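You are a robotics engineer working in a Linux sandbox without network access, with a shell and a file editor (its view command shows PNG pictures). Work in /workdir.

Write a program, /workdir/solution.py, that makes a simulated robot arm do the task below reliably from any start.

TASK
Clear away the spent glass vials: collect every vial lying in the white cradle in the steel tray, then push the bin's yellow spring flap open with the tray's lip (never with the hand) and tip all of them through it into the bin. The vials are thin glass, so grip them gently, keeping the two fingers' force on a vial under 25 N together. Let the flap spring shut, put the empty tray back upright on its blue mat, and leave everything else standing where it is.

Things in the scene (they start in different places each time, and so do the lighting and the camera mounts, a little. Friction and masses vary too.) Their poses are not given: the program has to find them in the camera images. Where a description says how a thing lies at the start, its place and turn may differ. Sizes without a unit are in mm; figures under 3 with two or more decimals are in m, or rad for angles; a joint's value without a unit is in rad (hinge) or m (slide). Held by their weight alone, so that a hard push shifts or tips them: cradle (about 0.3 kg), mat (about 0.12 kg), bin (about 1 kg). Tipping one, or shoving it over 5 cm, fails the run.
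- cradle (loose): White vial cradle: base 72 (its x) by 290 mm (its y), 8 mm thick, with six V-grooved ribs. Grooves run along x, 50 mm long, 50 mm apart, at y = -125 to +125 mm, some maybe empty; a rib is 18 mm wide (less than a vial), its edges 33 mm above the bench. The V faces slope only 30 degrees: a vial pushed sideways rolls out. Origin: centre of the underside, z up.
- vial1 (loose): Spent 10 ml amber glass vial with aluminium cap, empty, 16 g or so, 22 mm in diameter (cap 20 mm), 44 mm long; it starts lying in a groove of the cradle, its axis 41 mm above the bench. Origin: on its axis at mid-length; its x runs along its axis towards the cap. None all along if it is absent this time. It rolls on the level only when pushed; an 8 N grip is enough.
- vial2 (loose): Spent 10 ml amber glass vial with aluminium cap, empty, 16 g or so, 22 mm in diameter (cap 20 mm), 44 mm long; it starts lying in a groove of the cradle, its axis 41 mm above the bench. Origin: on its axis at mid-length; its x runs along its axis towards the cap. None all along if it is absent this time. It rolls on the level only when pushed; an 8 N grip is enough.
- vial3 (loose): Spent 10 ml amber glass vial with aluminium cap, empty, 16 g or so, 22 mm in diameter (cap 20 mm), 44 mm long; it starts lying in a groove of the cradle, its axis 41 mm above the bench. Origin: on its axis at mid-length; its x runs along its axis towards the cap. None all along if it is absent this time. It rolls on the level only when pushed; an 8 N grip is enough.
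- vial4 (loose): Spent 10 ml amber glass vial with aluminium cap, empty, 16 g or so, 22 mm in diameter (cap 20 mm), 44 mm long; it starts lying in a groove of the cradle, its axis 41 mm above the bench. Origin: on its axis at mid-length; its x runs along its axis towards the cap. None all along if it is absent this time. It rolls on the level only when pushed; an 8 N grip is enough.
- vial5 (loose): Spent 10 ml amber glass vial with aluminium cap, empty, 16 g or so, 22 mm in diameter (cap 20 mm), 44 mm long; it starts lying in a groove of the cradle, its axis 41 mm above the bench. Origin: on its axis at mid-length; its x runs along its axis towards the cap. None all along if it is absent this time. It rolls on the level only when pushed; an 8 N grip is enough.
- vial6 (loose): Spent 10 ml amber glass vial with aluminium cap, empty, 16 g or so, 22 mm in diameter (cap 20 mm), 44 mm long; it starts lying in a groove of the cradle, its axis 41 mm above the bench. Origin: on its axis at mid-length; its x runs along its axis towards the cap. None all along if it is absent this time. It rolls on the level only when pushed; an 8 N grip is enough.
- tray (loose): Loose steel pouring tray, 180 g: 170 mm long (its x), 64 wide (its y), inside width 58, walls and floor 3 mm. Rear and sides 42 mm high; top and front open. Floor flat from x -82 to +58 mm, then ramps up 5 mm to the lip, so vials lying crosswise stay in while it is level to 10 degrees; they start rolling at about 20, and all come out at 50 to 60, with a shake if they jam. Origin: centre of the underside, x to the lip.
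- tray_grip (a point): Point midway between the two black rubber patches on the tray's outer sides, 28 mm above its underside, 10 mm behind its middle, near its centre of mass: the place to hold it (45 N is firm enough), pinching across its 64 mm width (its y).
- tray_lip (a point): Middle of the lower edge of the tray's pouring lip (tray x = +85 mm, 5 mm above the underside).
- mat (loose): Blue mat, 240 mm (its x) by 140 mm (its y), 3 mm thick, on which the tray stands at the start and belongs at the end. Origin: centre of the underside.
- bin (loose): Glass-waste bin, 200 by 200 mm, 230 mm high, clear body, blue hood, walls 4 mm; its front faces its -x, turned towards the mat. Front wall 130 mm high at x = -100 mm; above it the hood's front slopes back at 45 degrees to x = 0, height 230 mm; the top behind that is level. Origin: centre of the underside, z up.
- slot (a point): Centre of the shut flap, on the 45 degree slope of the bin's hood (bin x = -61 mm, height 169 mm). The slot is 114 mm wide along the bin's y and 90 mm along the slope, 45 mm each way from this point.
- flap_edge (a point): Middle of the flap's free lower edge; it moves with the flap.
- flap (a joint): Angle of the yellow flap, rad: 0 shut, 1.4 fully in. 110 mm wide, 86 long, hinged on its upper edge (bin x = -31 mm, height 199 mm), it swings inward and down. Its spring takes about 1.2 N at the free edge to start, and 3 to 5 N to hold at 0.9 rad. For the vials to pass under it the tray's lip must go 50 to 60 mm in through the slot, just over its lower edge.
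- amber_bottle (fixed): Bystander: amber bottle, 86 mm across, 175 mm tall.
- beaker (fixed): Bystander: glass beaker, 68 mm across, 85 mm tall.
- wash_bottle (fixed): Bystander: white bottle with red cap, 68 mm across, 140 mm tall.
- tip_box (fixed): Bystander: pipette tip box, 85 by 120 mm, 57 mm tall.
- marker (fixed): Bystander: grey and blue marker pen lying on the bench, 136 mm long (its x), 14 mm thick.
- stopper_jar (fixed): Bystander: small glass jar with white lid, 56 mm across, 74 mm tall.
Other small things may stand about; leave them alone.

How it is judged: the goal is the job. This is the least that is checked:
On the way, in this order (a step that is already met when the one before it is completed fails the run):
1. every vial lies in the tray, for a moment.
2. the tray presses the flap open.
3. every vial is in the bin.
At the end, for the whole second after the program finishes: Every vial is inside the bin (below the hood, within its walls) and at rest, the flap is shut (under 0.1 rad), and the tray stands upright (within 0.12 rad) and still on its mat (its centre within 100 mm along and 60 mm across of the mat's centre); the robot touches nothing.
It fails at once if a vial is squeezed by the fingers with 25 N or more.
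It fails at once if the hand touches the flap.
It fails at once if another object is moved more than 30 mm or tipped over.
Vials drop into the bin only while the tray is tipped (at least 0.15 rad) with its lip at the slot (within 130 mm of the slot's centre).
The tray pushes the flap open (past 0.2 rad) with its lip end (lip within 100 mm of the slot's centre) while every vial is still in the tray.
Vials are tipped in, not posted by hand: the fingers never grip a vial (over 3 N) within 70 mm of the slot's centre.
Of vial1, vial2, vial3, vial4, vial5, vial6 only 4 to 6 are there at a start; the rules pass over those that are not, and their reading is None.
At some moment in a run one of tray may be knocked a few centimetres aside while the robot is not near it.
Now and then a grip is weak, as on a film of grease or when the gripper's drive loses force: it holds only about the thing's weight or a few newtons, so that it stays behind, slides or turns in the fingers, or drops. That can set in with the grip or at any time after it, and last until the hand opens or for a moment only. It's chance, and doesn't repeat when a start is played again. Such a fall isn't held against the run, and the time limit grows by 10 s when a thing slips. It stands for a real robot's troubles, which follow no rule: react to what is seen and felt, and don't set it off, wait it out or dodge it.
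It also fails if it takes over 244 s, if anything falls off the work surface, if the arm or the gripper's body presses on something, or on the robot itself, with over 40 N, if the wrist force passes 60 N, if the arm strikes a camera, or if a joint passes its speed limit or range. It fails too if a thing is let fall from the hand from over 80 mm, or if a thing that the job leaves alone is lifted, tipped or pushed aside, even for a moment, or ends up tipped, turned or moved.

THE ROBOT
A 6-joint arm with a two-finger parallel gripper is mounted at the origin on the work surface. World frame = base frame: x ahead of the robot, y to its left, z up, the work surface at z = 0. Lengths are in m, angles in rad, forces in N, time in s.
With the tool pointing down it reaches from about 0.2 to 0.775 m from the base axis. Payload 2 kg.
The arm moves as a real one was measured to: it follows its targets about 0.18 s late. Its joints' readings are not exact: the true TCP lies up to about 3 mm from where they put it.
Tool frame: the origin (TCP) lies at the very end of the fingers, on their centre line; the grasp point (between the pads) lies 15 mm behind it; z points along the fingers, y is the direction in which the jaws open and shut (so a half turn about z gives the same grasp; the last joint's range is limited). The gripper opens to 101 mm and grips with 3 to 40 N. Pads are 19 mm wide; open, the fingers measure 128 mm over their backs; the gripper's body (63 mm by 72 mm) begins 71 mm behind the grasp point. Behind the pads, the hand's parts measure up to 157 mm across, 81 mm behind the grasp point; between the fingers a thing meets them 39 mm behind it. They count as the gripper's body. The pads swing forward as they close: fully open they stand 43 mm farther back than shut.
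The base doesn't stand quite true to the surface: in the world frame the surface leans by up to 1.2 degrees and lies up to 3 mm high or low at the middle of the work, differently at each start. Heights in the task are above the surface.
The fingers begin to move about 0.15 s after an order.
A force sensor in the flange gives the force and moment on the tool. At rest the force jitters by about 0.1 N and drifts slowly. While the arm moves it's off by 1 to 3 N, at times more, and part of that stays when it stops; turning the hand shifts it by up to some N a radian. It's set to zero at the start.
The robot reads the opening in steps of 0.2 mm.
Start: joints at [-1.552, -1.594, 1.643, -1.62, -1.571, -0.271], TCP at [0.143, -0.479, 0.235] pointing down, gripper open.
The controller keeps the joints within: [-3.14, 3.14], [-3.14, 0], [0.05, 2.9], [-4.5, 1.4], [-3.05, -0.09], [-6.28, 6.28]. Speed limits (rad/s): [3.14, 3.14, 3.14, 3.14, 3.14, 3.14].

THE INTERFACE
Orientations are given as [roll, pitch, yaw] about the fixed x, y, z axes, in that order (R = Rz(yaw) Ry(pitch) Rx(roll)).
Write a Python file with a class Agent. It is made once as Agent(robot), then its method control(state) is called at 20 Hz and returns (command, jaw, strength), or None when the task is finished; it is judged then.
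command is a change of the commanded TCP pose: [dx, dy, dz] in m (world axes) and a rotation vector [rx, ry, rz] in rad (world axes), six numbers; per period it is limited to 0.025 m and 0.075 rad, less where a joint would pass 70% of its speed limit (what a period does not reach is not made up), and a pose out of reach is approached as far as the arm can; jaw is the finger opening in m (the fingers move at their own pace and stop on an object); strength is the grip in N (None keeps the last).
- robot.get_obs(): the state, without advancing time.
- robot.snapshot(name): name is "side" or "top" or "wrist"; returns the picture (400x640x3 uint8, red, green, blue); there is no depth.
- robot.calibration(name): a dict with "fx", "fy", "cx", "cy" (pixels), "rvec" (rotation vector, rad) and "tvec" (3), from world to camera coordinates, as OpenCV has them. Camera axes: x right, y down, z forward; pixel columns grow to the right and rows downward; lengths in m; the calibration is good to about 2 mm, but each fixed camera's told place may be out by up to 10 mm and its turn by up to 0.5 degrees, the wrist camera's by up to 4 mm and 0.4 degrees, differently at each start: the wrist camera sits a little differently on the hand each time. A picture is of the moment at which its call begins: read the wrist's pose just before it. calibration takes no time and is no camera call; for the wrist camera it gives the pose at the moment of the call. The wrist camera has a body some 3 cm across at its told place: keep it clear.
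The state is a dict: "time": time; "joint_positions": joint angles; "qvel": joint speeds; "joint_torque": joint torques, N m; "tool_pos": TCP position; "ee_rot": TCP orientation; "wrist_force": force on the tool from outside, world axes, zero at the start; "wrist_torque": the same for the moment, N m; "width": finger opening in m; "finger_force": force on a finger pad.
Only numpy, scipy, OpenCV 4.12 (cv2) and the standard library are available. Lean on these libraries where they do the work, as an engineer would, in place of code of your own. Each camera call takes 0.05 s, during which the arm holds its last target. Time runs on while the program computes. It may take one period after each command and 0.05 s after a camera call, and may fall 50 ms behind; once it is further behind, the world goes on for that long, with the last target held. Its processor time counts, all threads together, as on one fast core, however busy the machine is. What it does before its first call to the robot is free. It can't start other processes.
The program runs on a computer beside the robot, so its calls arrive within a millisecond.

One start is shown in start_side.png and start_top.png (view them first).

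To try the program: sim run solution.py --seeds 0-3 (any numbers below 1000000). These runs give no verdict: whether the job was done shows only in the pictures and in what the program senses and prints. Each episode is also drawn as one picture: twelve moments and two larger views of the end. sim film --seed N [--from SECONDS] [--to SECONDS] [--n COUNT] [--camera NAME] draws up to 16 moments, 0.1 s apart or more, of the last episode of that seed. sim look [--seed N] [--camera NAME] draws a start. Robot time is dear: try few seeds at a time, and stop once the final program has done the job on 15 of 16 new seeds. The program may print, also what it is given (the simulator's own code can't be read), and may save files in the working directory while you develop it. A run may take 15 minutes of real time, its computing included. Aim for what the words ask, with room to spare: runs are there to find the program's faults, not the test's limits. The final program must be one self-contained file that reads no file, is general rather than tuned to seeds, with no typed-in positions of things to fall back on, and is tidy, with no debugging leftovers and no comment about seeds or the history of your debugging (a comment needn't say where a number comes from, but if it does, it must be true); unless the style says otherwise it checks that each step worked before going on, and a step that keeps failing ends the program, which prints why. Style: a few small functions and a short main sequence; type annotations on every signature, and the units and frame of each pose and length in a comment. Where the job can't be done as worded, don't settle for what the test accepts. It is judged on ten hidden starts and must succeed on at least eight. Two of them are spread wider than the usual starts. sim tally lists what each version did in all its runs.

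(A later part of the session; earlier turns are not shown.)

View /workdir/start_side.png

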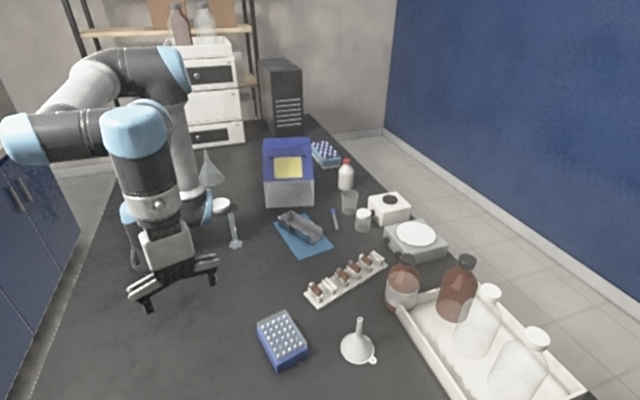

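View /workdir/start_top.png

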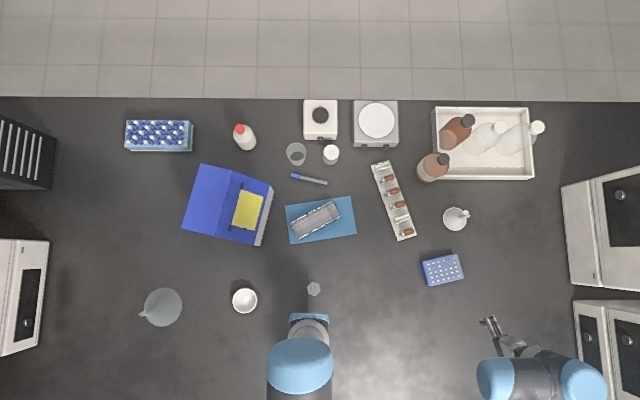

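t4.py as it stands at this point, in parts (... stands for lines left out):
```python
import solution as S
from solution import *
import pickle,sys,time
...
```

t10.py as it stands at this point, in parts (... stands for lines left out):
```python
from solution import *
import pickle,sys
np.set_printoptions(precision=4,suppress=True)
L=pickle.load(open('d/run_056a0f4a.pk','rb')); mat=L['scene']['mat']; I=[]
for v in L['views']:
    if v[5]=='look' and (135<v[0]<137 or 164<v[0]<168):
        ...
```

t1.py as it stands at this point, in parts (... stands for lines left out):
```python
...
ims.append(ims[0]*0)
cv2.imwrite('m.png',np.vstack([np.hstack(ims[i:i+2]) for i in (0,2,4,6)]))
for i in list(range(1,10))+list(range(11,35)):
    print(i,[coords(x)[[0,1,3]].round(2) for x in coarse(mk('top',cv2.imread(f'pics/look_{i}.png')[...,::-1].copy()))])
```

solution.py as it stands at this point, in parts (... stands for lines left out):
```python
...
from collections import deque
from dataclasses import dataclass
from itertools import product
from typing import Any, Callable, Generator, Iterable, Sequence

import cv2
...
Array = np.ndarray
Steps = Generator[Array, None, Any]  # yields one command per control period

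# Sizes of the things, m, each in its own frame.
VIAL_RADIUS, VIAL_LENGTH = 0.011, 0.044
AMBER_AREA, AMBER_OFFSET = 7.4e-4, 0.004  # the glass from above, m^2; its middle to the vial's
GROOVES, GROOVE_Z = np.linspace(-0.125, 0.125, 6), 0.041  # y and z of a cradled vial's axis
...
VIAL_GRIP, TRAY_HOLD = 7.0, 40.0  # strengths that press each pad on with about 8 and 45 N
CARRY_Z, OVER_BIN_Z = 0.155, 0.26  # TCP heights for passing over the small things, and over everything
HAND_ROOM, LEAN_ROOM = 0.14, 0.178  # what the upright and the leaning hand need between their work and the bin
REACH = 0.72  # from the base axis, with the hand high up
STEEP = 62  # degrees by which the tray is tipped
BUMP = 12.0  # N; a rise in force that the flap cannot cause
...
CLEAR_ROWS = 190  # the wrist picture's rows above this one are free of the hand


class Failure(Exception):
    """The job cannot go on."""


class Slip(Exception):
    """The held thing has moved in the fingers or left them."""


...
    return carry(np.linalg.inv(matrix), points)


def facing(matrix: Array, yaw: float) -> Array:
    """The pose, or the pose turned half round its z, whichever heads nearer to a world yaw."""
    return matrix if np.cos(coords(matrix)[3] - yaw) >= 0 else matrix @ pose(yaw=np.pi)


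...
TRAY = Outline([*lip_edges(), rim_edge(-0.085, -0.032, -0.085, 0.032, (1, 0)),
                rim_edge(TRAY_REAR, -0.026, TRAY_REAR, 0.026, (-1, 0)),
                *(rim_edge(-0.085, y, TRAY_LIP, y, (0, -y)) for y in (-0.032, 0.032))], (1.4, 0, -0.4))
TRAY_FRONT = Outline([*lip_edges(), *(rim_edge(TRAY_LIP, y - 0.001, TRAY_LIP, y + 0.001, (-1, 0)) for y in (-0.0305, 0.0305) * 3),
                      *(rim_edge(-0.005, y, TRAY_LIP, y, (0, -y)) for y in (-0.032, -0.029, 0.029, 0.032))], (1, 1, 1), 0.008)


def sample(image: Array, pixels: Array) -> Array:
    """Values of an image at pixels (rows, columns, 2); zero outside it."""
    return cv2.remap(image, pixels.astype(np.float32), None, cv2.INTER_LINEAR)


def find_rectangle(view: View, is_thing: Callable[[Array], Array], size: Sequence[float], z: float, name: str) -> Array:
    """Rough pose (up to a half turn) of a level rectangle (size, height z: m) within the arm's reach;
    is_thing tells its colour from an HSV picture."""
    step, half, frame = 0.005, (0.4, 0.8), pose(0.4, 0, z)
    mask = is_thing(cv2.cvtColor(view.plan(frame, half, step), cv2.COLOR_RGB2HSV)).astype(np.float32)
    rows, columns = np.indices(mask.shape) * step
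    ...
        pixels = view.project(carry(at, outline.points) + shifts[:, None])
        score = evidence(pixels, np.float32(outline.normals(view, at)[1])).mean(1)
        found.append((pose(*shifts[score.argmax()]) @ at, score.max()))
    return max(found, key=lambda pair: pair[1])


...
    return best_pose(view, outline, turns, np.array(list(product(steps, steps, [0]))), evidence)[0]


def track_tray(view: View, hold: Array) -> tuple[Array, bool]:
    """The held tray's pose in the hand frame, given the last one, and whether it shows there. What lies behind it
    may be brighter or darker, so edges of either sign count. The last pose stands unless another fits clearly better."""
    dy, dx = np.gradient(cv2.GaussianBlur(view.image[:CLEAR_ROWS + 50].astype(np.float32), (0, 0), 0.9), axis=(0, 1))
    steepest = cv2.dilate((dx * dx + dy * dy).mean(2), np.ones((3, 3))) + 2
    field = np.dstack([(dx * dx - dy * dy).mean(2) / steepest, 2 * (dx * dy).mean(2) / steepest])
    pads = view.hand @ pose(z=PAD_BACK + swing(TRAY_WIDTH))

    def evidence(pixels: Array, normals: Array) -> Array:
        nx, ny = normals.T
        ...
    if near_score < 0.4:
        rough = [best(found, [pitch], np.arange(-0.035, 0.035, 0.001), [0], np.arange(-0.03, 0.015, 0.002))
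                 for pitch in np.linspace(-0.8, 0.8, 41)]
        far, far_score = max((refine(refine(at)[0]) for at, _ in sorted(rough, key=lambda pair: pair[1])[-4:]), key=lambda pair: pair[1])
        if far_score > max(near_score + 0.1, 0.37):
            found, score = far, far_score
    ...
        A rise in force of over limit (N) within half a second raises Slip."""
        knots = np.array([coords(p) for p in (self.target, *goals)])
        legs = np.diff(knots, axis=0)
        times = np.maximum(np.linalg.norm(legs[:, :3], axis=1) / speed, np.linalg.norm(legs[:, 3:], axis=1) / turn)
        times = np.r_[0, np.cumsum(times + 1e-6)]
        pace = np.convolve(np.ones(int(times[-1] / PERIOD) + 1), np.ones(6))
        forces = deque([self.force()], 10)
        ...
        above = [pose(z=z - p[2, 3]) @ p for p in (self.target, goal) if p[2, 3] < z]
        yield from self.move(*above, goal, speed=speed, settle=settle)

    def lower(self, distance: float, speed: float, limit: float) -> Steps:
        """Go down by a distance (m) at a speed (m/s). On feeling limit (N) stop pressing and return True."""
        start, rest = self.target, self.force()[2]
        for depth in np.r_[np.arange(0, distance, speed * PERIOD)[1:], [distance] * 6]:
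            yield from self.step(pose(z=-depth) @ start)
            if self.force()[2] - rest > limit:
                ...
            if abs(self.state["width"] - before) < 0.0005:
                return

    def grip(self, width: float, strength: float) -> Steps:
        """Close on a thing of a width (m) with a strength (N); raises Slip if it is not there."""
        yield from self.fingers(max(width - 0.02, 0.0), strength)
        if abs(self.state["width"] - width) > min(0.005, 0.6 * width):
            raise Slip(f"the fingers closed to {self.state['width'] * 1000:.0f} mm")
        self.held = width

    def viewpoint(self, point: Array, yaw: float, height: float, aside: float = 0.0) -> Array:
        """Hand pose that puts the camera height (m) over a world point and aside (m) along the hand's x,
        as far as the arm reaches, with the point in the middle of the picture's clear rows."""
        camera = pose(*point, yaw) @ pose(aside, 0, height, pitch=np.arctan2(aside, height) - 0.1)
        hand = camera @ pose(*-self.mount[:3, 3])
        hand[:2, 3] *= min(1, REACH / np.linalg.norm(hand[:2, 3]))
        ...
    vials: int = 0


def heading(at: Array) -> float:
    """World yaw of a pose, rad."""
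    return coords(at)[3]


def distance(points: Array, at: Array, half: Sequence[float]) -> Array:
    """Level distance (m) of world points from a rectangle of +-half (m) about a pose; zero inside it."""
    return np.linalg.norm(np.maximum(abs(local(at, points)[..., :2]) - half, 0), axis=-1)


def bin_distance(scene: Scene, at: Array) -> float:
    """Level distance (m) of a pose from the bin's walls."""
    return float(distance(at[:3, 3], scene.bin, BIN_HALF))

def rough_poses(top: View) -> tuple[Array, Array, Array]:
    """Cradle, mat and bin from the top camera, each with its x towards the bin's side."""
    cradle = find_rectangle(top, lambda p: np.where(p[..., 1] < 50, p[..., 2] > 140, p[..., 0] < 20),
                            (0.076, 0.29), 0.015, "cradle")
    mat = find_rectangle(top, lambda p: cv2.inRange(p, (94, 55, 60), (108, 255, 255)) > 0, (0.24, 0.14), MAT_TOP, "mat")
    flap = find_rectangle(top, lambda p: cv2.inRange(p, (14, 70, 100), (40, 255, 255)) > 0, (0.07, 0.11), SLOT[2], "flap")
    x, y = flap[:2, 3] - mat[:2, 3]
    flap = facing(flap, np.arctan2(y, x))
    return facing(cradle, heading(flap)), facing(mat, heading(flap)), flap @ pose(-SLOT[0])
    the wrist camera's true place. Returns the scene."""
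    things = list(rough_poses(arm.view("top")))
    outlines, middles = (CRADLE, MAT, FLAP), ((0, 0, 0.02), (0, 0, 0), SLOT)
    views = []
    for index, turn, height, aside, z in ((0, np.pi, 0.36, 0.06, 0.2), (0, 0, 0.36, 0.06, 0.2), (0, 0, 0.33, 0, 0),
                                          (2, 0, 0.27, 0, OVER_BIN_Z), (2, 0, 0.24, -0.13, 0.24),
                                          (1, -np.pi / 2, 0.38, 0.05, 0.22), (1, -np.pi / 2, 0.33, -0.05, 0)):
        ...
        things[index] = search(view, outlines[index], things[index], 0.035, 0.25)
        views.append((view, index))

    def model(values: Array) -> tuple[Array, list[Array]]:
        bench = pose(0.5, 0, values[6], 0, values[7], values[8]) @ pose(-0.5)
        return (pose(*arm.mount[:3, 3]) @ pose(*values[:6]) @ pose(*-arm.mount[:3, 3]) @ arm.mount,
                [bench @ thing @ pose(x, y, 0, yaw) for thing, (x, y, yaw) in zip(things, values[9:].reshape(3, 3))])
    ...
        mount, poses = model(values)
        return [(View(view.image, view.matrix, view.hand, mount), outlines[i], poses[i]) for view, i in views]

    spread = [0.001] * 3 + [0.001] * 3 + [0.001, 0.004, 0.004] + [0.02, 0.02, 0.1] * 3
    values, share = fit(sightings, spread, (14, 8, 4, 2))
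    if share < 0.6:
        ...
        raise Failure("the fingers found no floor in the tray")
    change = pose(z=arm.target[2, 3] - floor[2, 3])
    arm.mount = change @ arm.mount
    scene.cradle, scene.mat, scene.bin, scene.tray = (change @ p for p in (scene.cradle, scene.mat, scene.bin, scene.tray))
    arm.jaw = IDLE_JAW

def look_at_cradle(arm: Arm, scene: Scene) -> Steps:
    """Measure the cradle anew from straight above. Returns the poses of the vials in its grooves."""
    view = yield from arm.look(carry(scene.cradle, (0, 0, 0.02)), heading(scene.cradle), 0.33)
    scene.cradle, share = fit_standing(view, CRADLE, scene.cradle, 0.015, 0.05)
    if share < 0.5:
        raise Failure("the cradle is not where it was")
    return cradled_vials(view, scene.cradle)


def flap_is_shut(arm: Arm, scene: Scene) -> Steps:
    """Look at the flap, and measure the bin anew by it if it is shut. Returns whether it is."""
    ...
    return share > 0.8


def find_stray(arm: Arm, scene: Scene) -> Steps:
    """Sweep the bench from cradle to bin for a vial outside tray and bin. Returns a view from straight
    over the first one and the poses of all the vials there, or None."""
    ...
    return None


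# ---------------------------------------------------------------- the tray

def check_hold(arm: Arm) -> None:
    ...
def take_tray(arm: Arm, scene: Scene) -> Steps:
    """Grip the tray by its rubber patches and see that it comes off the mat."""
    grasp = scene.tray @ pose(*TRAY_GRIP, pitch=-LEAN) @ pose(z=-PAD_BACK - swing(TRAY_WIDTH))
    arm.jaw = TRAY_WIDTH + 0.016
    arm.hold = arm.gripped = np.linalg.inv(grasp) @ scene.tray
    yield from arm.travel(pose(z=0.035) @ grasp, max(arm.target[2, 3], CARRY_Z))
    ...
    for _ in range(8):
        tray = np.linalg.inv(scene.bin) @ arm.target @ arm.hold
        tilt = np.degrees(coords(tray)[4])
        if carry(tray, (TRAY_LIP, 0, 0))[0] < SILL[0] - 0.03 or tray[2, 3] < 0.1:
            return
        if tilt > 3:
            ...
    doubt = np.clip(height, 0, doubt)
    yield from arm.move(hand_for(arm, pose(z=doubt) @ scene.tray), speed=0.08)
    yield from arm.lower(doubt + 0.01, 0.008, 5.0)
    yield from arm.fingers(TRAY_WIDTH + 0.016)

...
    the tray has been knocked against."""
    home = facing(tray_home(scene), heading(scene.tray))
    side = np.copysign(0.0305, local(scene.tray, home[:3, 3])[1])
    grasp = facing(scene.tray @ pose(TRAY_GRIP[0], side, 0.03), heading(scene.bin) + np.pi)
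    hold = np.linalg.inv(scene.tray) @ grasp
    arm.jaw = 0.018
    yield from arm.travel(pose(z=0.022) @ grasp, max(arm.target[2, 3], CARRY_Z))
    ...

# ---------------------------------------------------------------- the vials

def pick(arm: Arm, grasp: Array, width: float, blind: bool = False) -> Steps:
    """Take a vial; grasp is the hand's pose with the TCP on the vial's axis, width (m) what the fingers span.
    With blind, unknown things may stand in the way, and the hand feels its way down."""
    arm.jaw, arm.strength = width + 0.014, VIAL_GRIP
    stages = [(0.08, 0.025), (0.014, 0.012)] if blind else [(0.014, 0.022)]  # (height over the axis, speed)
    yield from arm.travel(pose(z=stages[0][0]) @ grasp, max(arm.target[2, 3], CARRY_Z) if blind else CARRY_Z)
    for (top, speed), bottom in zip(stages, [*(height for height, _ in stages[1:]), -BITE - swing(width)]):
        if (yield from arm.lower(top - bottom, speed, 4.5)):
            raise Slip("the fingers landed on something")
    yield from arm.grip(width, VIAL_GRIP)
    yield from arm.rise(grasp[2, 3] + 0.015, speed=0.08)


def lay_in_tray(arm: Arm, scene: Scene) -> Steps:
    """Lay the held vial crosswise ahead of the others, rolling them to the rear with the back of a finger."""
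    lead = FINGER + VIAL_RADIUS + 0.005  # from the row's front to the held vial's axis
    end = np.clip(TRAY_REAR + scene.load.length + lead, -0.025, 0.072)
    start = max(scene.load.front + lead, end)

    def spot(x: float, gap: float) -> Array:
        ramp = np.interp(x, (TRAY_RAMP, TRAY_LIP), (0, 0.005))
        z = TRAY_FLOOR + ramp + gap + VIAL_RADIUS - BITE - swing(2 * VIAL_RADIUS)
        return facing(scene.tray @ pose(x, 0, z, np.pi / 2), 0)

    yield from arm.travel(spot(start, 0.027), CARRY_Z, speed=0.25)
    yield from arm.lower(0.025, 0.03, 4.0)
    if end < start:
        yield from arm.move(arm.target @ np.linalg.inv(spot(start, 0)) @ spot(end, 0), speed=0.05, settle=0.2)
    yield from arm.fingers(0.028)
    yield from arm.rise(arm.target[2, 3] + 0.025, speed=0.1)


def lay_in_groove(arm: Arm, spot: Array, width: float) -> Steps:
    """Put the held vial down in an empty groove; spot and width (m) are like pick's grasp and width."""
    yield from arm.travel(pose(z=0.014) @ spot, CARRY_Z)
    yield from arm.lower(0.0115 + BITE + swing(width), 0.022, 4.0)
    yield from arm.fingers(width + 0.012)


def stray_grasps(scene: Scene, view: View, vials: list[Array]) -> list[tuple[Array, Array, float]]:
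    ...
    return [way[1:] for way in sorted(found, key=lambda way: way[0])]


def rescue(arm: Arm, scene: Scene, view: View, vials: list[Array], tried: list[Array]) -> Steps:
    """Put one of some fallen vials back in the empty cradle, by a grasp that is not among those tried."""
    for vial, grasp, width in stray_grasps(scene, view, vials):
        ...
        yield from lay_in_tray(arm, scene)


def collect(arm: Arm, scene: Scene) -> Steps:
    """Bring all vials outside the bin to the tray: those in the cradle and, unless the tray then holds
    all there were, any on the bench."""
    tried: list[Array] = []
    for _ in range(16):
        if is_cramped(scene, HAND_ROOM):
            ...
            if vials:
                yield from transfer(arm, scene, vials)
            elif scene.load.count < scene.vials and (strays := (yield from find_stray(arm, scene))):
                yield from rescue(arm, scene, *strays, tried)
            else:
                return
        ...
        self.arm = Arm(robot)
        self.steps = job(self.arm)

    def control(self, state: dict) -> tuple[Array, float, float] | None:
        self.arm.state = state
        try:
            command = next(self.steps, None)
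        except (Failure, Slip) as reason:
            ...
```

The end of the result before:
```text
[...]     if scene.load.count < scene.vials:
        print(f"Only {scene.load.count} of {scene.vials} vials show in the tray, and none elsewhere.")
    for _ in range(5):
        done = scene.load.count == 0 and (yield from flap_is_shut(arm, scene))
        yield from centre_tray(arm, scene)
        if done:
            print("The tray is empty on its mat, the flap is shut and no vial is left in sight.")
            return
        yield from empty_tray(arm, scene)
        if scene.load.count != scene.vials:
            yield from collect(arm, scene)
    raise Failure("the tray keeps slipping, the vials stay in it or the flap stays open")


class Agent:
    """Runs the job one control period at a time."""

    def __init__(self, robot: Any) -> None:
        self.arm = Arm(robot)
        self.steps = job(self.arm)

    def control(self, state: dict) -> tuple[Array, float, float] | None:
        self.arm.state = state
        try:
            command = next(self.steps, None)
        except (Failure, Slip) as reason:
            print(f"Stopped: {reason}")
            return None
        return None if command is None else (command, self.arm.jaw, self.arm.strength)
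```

```bash
cd /workdir; python3 - <<'E'
s=open('solution.py').read()
def cut(a,b,new):
    global s
    i=s.index(a); j=s.index(b,i) if b else len(s); s=s[:i]+new+s[j:]
def rep(a,b):
    global s
    assert s.count(a)==1,(a,s.count(a)); s=s.replace(a,b)
cut("# Sizes of the things","class Failure",'''# Sizes of the things, m, each in its own frame. A "half" is half the length in x and in y.
VIAL_RADIUS, VIAL_LENGTH = 0.011, 0.044
AMBER_AREA = 7.4e-4  # m^2 of glass that a vial shows from above
AMBER_OFFSET = 0.004  # from the middle of that glass to the vial's middle
GROOVES, GROOVE_Z = np.linspace(-0.125, 0.125, 6), 0.041  # y and z of a cradled vial's axis
CRADLE_HALF, CRADLE_TOP = (0.036, 0.145), 0.008  # the base
MAT_HALF, MAT_TOP = (0.120, 0.070), 0.003
TRAY_HALF, TRAY_WIDTH, TRAY_GRIP = (0.085, 0.032), 0.064, (-0.010, 0.0, 0.028)
TRAY_REAR, TRAY_RAMP, TRAY_LIP = -0.082, 0.058, 0.085  # x of the flat floor's ends and of the lip
TRAY_FLOOR, TRAY_RIM = 0.003, 0.042  # z
BIN_HALF, SLOT = (0.1, 0.1), (-0.061, 0.0, 0.169)
SILL = (-0.0928, 0.0, 0.1372)  # middle of the slot's lower edge

# The hand and its use; lengths in m.
FINGER, PAD_BACK = 0.0135, 0.015  # a finger's thickness; from fingertip to the middle of the pad
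IDLE_JAW, TRAY_JAW = 0.036, 0.080  # openings at which the hand is slim, and goes round the tray
BITE = 0.006  # how far the fingertips reach below a vial's axis
CARRY_Z, OVER_BIN_Z = 0.155, 0.26  # world heights of the TCP for passing over small things, and over all
HAND_ROOM, LEAN_ROOM = 0.14, 0.178  # what the upright and the leaning hand need between their work and the bin
REACH = 0.72  # of the TCP from the base axis, with the hand high up
LEAN = 0.63  # rad by which the hand leans back on the tray, to clear the bin's hood when it tips
STEEP = 62  # degrees by which the tray is tipped
VIAL_GRIP, TRAY_HOLD = 7.0, 40.0  # strengths, N, that press each pad on with about 9 and 45 N
BUMP = 12.0  # N; more than the flap or a sliding tray can push back with
PERIOD = 0.05  # s
CLEAR_ROWS = 190  # the wrist picture's rows above this one are free of the hand


''')
rep('"""The held thing has moved in the fingers or left them."""','"""A grasp has gone wrong: the hand met something, or the thing moved in the fingers or left them."""')
s=s.replace("TRAY_WIDTH + 0.016","TRAY_JAW")
cut("def heading(","def bin_distance(","")
rep("def facing(",'''def heading(at: Array) -> float:
    """World yaw of a pose, rad."""
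    return coords(at)[3]


def distance(points: Array, at: Array, half: Sequence[float]) -> Array:
    """Level distance (m) of world points from a rectangle of +-half (m) about a pose; zero inside it."""
    return np.linalg.norm(np.maximum(abs(local(at, points)[..., :2]) - half, 0), axis=-1)


def facing(''')
rep("np.cos(coords(matrix)[3] - yaw)","np.cos(heading(matrix) - yaw)")
cut("TRAY_FRONT =","\n\n\ndef sample",'''TRAY_FRONT = Outline([*lip_edges(),
                      *(rim_edge(TRAY_LIP, y - 0.001, TRAY_LIP, y + 0.001, (-1, 0)) for y in (-0.0305, 0.0305) * 3),
                      *(rim_edge(-0.005, y, TRAY_LIP, y, (0, -y)) for y in (-0.032, -0.029, 0.029, 0.032))],
                     (1, 1, 1), 0.008)''')
rep("def find_rectangle(view: View, is_thing: Callable[[Array], Array], size: Sequence[float], z: float, name: str) -> Array:","def find_rectangle(view: View, name: str, size: Sequence[float], z: float,\n                   is_thing: Callable[[Array], Array]) -> Array:")
rep("frame = 0.005, (0.4, 0.8), pose(0.4, 0, z)","frame = 0.005, (0.4, 0.8), pose(0.4, 0, z)  # all that lies ahead of the robot")
cut("    cradle = find_rectangle(top","    x, y = flap",'''    cradle = find_rectangle(top, "cradle", (0.076, 0.29), 0.015,
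                            lambda hsv: np.where(hsv[..., 1] < 50, hsv[..., 2] > 140, hsv[..., 0] < 20))
    mat = find_rectangle(top, "mat", (0.24, 0.14), MAT_TOP,
                         lambda hsv: cv2.inRange(hsv, (94, 55, 60), (108, 255, 255)) > 0)
    flap = find_rectangle(top, "flap", (0.07, 0.11), SLOT[2],
                          lambda hsv: cv2.inRange(hsv, (14, 70, 100), (40, 255, 255)) > 0)
''')
cut("def track_tray(","    pads = view.hand",'''def track_tray(view: View, hold: Array) -> tuple[Array, bool]:
    """The held tray's pose in the hand frame, given the last one, and whether it shows there. What lies behind it
    may be brighter or darker, so edges of either sign count. The last pose stands unless another is clearly better."""
    image = cv2.GaussianBlur(view.image[:CLEAR_ROWS + 50].astype(np.float32), (0, 0), 0.9)
    dy, dx = np.gradient(image, axis=(0, 1))
    steepest = cv2.dilate((dx * dx + dy * dy).mean(2), np.ones((3, 3))) + 2
    field = np.dstack([(dx * dx - dy * dy).mean(2) / steepest, 2 * (dx * dy).mean(2) / steepest])  # at double angles
''')
rep('''        far, far_score = max((refine(refine(at)[0]) for at, _ in sorted(rough, key=lambda pair: pair[1])[-4:]), key=lambda pair: pair[1])''','''        far, far_score = max((refine(refine(at)[0]) for at, _ in sorted(rough, key=SCORE)[-4:]), key=SCORE)''')
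s=s.replace("key=lambda pair: pair[1]","key=SCORE")
rep("\n# Sizes of the things","SCORE = itemgetter(1)  # of a (pose, score) pair\n\n# Sizes of the things")
rep("from typing","from operator import itemgetter\nfrom typing")
rep('''        times = np.maximum(np.linalg.norm(legs[:, :3], axis=1) / speed, np.linalg.norm(legs[:, 3:], axis=1) / turn)
''','''        last_joint = np.diff(np.arctan2(knots[:, 1], knots[:, 0])) - legs[:, 3]  # rad; it is kept to 1.5 rad/s
        times = np.max([np.linalg.norm(legs[:, :3], axis=1) / speed, np.linalg.norm(legs[:, 3:], axis=1) / turn,
                        abs(last_joint) / 1.5], axis=0)
''')
cut("    def grip(","    def viewpoint(",'''    def grip(self, width: float, strength: float) -> Steps:
        """Close on a thing of a width (m) with a strength (N); if it is not there, open again and raise Slip."""
        opening = self.jaw
        yield from self.fingers(max(width - 0.02, 0.0), strength)
        found = self.state["width"]
        if abs(found - width) > min(0.005, 0.6 * width):
            yield from self.fingers(opening)
            raise Slip(f"the fingers closed to {found * 1000:.0f} mm")
        self.held = width

''')
rep("def lower(self, distance: float,","def lower(self, drop: float,")
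rep("Go down by a distance (m)","Go down by drop (m)")
rep("np.arange(0, distance, speed * PERIOD)[1:], [distance] * 6]","np.arange(0, drop, speed * PERIOD)[1:], [drop] * 6]")
cut("    views = []\n","    def model(",'''    # Which thing, the hand's yaw from the thing's (rad), and Arm.look's height, aside and z (m).
    stations = ((0, np.pi, 0.36, 0.06, 0.2), (0, 0, 0.36, 0.06, 0.2), (0, 0, 0.33, 0, 0),
                (2, 0, 0.27, 0, OVER_BIN_Z), (2, 0, 0.24, -0.13, 0.24),
                (1, -np.pi / 2, 0.38, 0.05, 0.22), (1, -np.pi / 2, 0.33, -0.05, 0))
    views = []
    for index, turn, *place in stations:
        view = yield from arm.look(carry(things[index], middles[index]), heading(things[index]) + turn, *place)
        things[index] = search(view, outlines[index], things[index], 0.035, 0.25)
        views.append((view, index))

''')
rep("bench = pose(0.5, 0, values[6], 0, values[7], values[8]) @ pose(-0.5)","middle = things[1][:3, 3]\n        bench = pose(*middle) @ pose(0, 0, values[6], 0, *values[7:9]) @ pose(*-middle)")
rep("    spread = [0.001] * 3 + [0.001] * 3 +","    # The camera's shift (m) and turn (rad), the bench's height and lean, and each thing's x, y and yaw.\n    spread = [0.001] * 6 +")
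rep("    scene.cradle, scene.mat, scene.bin, scene.tray = (change @ p for p in (scene.cradle, scene.mat, scene.bin, scene.tray))","    scene.cradle, scene.mat, scene.bin, scene.tray = change @ [scene.cradle, scene.mat, scene.bin, scene.tray]")
rep('''    scene.cradle, share = fit_standing(view, CRADLE, scene.cradle, 0.015, 0.05)
    if share < 0.5:
        raise Failure("the cradle is not where it was")
''','''    cradle, share = fit_standing(view, CRADLE, scene.cradle, 0.015, 0.05)
    if share < 0.3:
        raise Failure("the cradle is not where it was")
    if share > 0.75:
        scene.cradle = cradle
''')
cut("def find_stray(","# ---------------------------------------------------------------- the tray",'''def loose_glass(view: View, scene: Scene, point: Array, half: Sequence[float]) -> list[Array]:
    """Patches of glass outside tray and bin at the height of a world point, nearest to it first, within
    +-half (m) of it along the hand's x and y."""
    found = find_glass(view, pose(*point, heading(view.hand)), half)
    found = [at for at in found if bin_distance(scene, at) > 0 and distance(at[:3, 3], scene.tray, TRAY_HALF) > 0]
    return sorted(found, key=lambda at: np.linalg.norm(at[:3, 3] - point))


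def examine(arm: Arm, scene: Scene, point: Array, yaw: float) -> Steps:
    """Check that a patch of amber at a world point is a lying vial; the hand heads to yaw. Returns a view from
    straight above and the poses of all the vials there, or None."""
    view = yield from arm.look(point, yaw, SWEEP_HEIGHT, z=OVER_BIN_Z)
    for glass in loose_glass(view, scene, point, (0.05, 0.05))[:1]:
        under = relief(scene, carry(glass, np.outer(np.linspace(-0.02, 0.02, 10), (1, 0, 0))))
        ground = min((under[:5].max() + under[5:].max()) / 2, point[2] + 0.02)
        point = np.r_[glass[:2, 3], ground + VIAL_RADIUS]
        group = loose_glass(view, scene, point, (0.08, 0.08))
        # Red and amber things that stand tall seem to move when seen from further back.
        oblique = yield from arm.look(point, yaw, SWEEP_HEIGHT, -0.1, OVER_BIN_Z)
        again = loose_glass(oblique, scene, point, (0.08, 0.08))
        if group and again and np.linalg.norm(again[0][:3, 3] - group[0][:3, 3]) < 0.009:
            return view, [whole_vial(view, at) for at in group]
    return None


def find_stray(arm: Arm, scene: Scene) -> Steps:
    """Sweep the bench from cradle to bin for a fallen vial. Returns what examine does for the first, or None."""
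    way = scene.bin[:3, 3] - scene.cradle[:3, 3]
    length, yaw = np.linalg.norm(way), np.arctan2(way[1], way[0])
    for along in np.arange(-0.14, length - 0.03, 0.14):
        station = scene.cradle[:3, 3] + way * along / length + (0, 0, MAT_TOP + VIAL_RADIUS)
        view = yield from arm.look(station, yaw, SWEEP_HEIGHT, max(-along, 0), OVER_BIN_Z)
        for glass in loose_glass(view, scene, station, (0.12, 0.3)):
            within_reach = 0.22 < np.linalg.norm(glass[:2, 3]) < 0.78
            if within_reach and (found := (yield from examine(arm, scene, glass[:3, 3], yaw))):
                return found
    return None


''')
rep("REACH = 0.72","SWEEP_HEIGHT = 0.43  # of the wrist camera over the bench when it looks for fallen vials\nREACH = 0.72")
rep("if carry(tray, (TRAY_LIP, 0, 0))[0] < SILL[0] - 0.03 or tray[2, 3] < 0.1:","x, y, _ = carry(tray, (TRAY_LIP, 0, 0))\n        if x < SILL[0] - 0.03 or abs(y) > 0.04 or tray[2, 3] < 0.1:")
rep("heading(scene.bin) + np.pi)\n    hold","heading(scene.mat) + np.pi)\n    hold")
cut("def pick(","def lay_in_groove(",'''def pick(arm: Arm, grasp: Array, width: float, blind: bool = False) -> Steps:
    """Take a vial; grasp is the hand's pose with the TCP on the vial's axis, width (m) what the fingers span.
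    With blind, unknown things may stand in the way, and the hand feels its way down from higher up."""
    arm.jaw, arm.strength = width + 0.014, VIAL_GRIP
    start, last = 0.08 if blind else 0.014, 0.014 + BITE + swing(width)
    yield from arm.travel(pose(z=start) @ grasp, max(arm.target[2, 3], CARRY_Z) if blind else CARRY_Z)
    for drop, speed in ((start - 0.014, 0.025), (last, 0.012)) if blind else ((last, 0.022),):
        if (yield from arm.lower(drop, speed, 4.5)):
            raise Slip("the fingers landed on something")
    yield from arm.grip(width, VIAL_GRIP)
    yield from arm.rise(grasp[2, 3] + 0.015, speed=0.08)


def over_floor(scene: Scene, x: float, gap: float) -> Array:
    """Hand pose that holds a vial crosswise at the tray's x (m), gap (m) over its floor."""
    floor = TRAY_FLOOR + np.interp(x, (TRAY_RAMP, TRAY_LIP), (0, 0.005))
    return facing(scene.tray @ pose(x, 0, floor + gap + VIAL_RADIUS - BITE - swing(2 * VIAL_RADIUS), np.pi / 2), 0)


def lay_in_tray(arm: Arm, scene: Scene) -> Steps:
    """Lay the held vial crosswise ahead of the others, rolling them to the rear with the back of a finger.
    Returns False, the vial still held, if the hand meets something on its way in."""
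    lead = FINGER + VIAL_RADIUS + 0.005  # from the row's front to the held vial's axis
    end = np.clip(TRAY_REAR + scene.load.length + lead, -0.025, 0.072)
    start = max(scene.load.front + lead, end)
    yield from arm.travel(over_floor(scene, start, 0.042), CARRY_Z)
    met = yield from arm.lower(0.04, 0.035, 4.0)
    gap = arm.target[2, 3] - over_floor(scene, start, 0)[2, 3]
    if met and gap > 0.025:
        return False
    if end < start:
        yield from arm.move(over_floor(scene, end, gap), speed=0.05, settle=0.2)
    yield from arm.fingers(0.028)
    yield from arm.rise(arm.target[2, 3] + 0.025, speed=0.1)
    return True


''')
cut("def rescue(","def collect(",'''def rescue(arm: Arm, scene: Scene, view: View, vials: list[Array], blocked: list[Array]) -> Steps:
    """Put one of some fallen vials back in the empty cradle; blocked holds the hand poses that have failed."""
    for vial, grasp, width in stray_grasps(scene, view, vials):
        same = [old for old in blocked if abs(grasp - old)[:3, 3].max() < 0.004 and abs(grasp[:3, 0] @ old[:3, 0]) > 0.9]
        if not same:
            blocked.append(grasp)
            yield from pick(arm, grasp, width, blind=True)
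            blocked.pop()
            groove, hold = scene.cradle @ pose(0, GROOVES[2], GROOVE_Z), np.linalg.inv(vial) @ grasp
            spots = groove @ hold, groove @ pose(yaw=np.pi) @ hold
            yield from lay_in_groove(arm, min(spots, key=lambda spot: abs(heading(spot) - heading(grasp))), width)
            return
    raise Failure("a fallen vial lies where the fingers cannot get at it")


def transfer(arm: Arm, scene: Scene, vials: list[Array]) -> Steps:
    """Take the cradled vials at these poses to the tray. One that cannot go in goes back to its groove."""
    for vial in vials:
        yield from pick(arm, vial, 2 * VIAL_RADIUS)
        yield from look_at_tray(arm, scene)
        if is_cramped(scene, HAND_ROOM) or not (yield from lay_in_tray(arm, scene)):
            yield from lay_in_groove(arm, vial, 2 * VIAL_RADIUS)
            return


''')
s=s.replace("    tried: list[Array] = []","    blocked: list[Array] = []").replace("*strays, tried)","*strays, blocked)")
s=s.replace('''        same = [old for old in blocked if abs(grasp - old)[:3, 3].max() < 0.004 and abs(grasp[:3, 0] @ old[:3, 0]) > 0.9]
        if not same:
''','''        if not any(abs(grasp - old)[:3, 3].max() < 0.004 and abs(grasp[:3, 0] @ old[:3, 0]) > 0.9 for old in blocked):
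''')
rep("    def control(self, state: dict) -> tuple[Array, float, float] | None:\n",'''    def control(self, state: dict) -> tuple[Array, float, float] | None:
        """The next change of the TCP's pose (m, rad; world axes), opening (m) and grip (N), or None at the end."""
''')
open('solution.py','w').write(s)
E
awk 'length>120{print FILENAME": "FNR": "length}' solution.py; python3 -c "import solution"
n0=$(ls pics/look_* | wc -l); for s in $(seq 1000 1079); do sim look --seed $s --camera top >/dev/null; done; ls pics/look_* | wc -l
cat > t12.py <<'E'
import solution as S
from solution import *
import pickle,glob
from multiprocessing import Pool
L=pickle.load(open('d/run_056a0f4a.pk','rb')); v=L['views'][0]
def run(i):
    im=cv2.imread(f'pics/look_{i}.png')[...,::-1].copy(); sc=[]
    mm=cv2.minMaxLoc
    class C:
        def __getattr__(s,k): return getattr(cv2,k)
        def minMaxLoc(s,*a): r=mm(*a); sc.append(r[1]); return r
    S.cv2=C()
    try: P=rough_poses(View(im,*v[2:5]))
    except Failure as e: print(i,e); return None
    return np.r_[i,np.reshape(sc,(3,-1)).max(1),np.concatenate([coords(p)[[0,1,3]] for p in P]),distance(P[1][:3,3],P[2],BIN_HALF),local(P[2],P[1][:3,3])[1]]
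with Pool(4) as p: R=np.array([r for r in p.map(run,[i for i in range(1,115) if i!=10]) if r is not None])
np.set_printoptions(precision=2,suppress=True,linewidth=170)
print('id | scores | cradle | mat | bin | mat-bin dist, lateral');print(R.min(0));print(R.max(0)); print(R[np.argsort(R[:,1])[:3]],R[np.argsort(R[:,2])[:3]],R[np.argsort(R[:,-2])[:3]],sep='\n')
print([round(float(amber(View(*w[1:5]),fit_tray(View(*w[1:5]),L['scene']['mat']@pose(z=.003),.075,.5)[0]@pose(z=.014),(.095,.03)).sum()*1e-6/AMBER_AREA),2) for w in L['views'] if w[5]=='look' and 30<w[0]<112 and abs(heading(w[3]))<.5])
E
OMP_NUM_THREADS=1 OPENBLAS_NUM_THREADS=1 python3 t12.py
```

```text
114
id | scores | cradle | mat | bin | mat-bin dist, lateral
[ 1.    0.78  0.45  0.78  0.37 -0.4   0.87  0.37 -0.14  1.31  0.42  0.23  1.13  0.14 -0.24]
[114.     0.99   0.88   0.92   0.58  -0.13   2.18   0.58   0.14   1.83   0.66   0.51   1.66   0.51   0.19]
[[ 24.     0.78   0.6    0.87   0.45  -0.35   1.75   0.48   0.06   1.75   0.47   0.38   1.48   0.21  -0.04]
 [102.     0.79   0.54   0.89   0.54  -0.31   1.66   0.44  -0.1    1.4    0.56   0.29   1.22   0.31  -0.02]
 [ 54.     0.79   0.61   0.88   0.56  -0.29   2.18   0.37   0.12   1.75   0.56   0.36   1.13   0.19   0.08]]
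[[101.     0.88   0.45   0.86   0.51  -0.26   1.57   0.49  -0.04   1.48   0.63   0.23   1.4    0.19   0.09]
 [ 39.     0.87   0.47   0.88   0.42  -0.26   1.83   0.47   0.01   1.57   0.54   0.28   1.48   0.17   0.04]
 [ 61.     0.87   0.48   0.88   0.38  -0.32   1.4    0.46   0.03   1.4    0.49   0.31   1.31   0.18  -0.04]]
[[ 45.     0.87   0.65   0.92   0.53  -0.33   1.66   0.45   0.1    1.57   0.66   0.28   1.4    0.14   0.18]
 [106.     0.87   0.75   0.84   0.51  -0.33   1.83   0.55   0.06   1.66   0.46   0.32   1.48   0.15  -0.11]
 [ 42.     0.9    0.74   0.88   0.54  -0.19   1.31   0.41   0.09   1.83   0.57   0.31   1.31   0.16   0.1 ]]
[1.07, 2.18, 3.21, 4.29, 4.35, 4.34, 4.4, 4.35, 4.32, 4.33]
```

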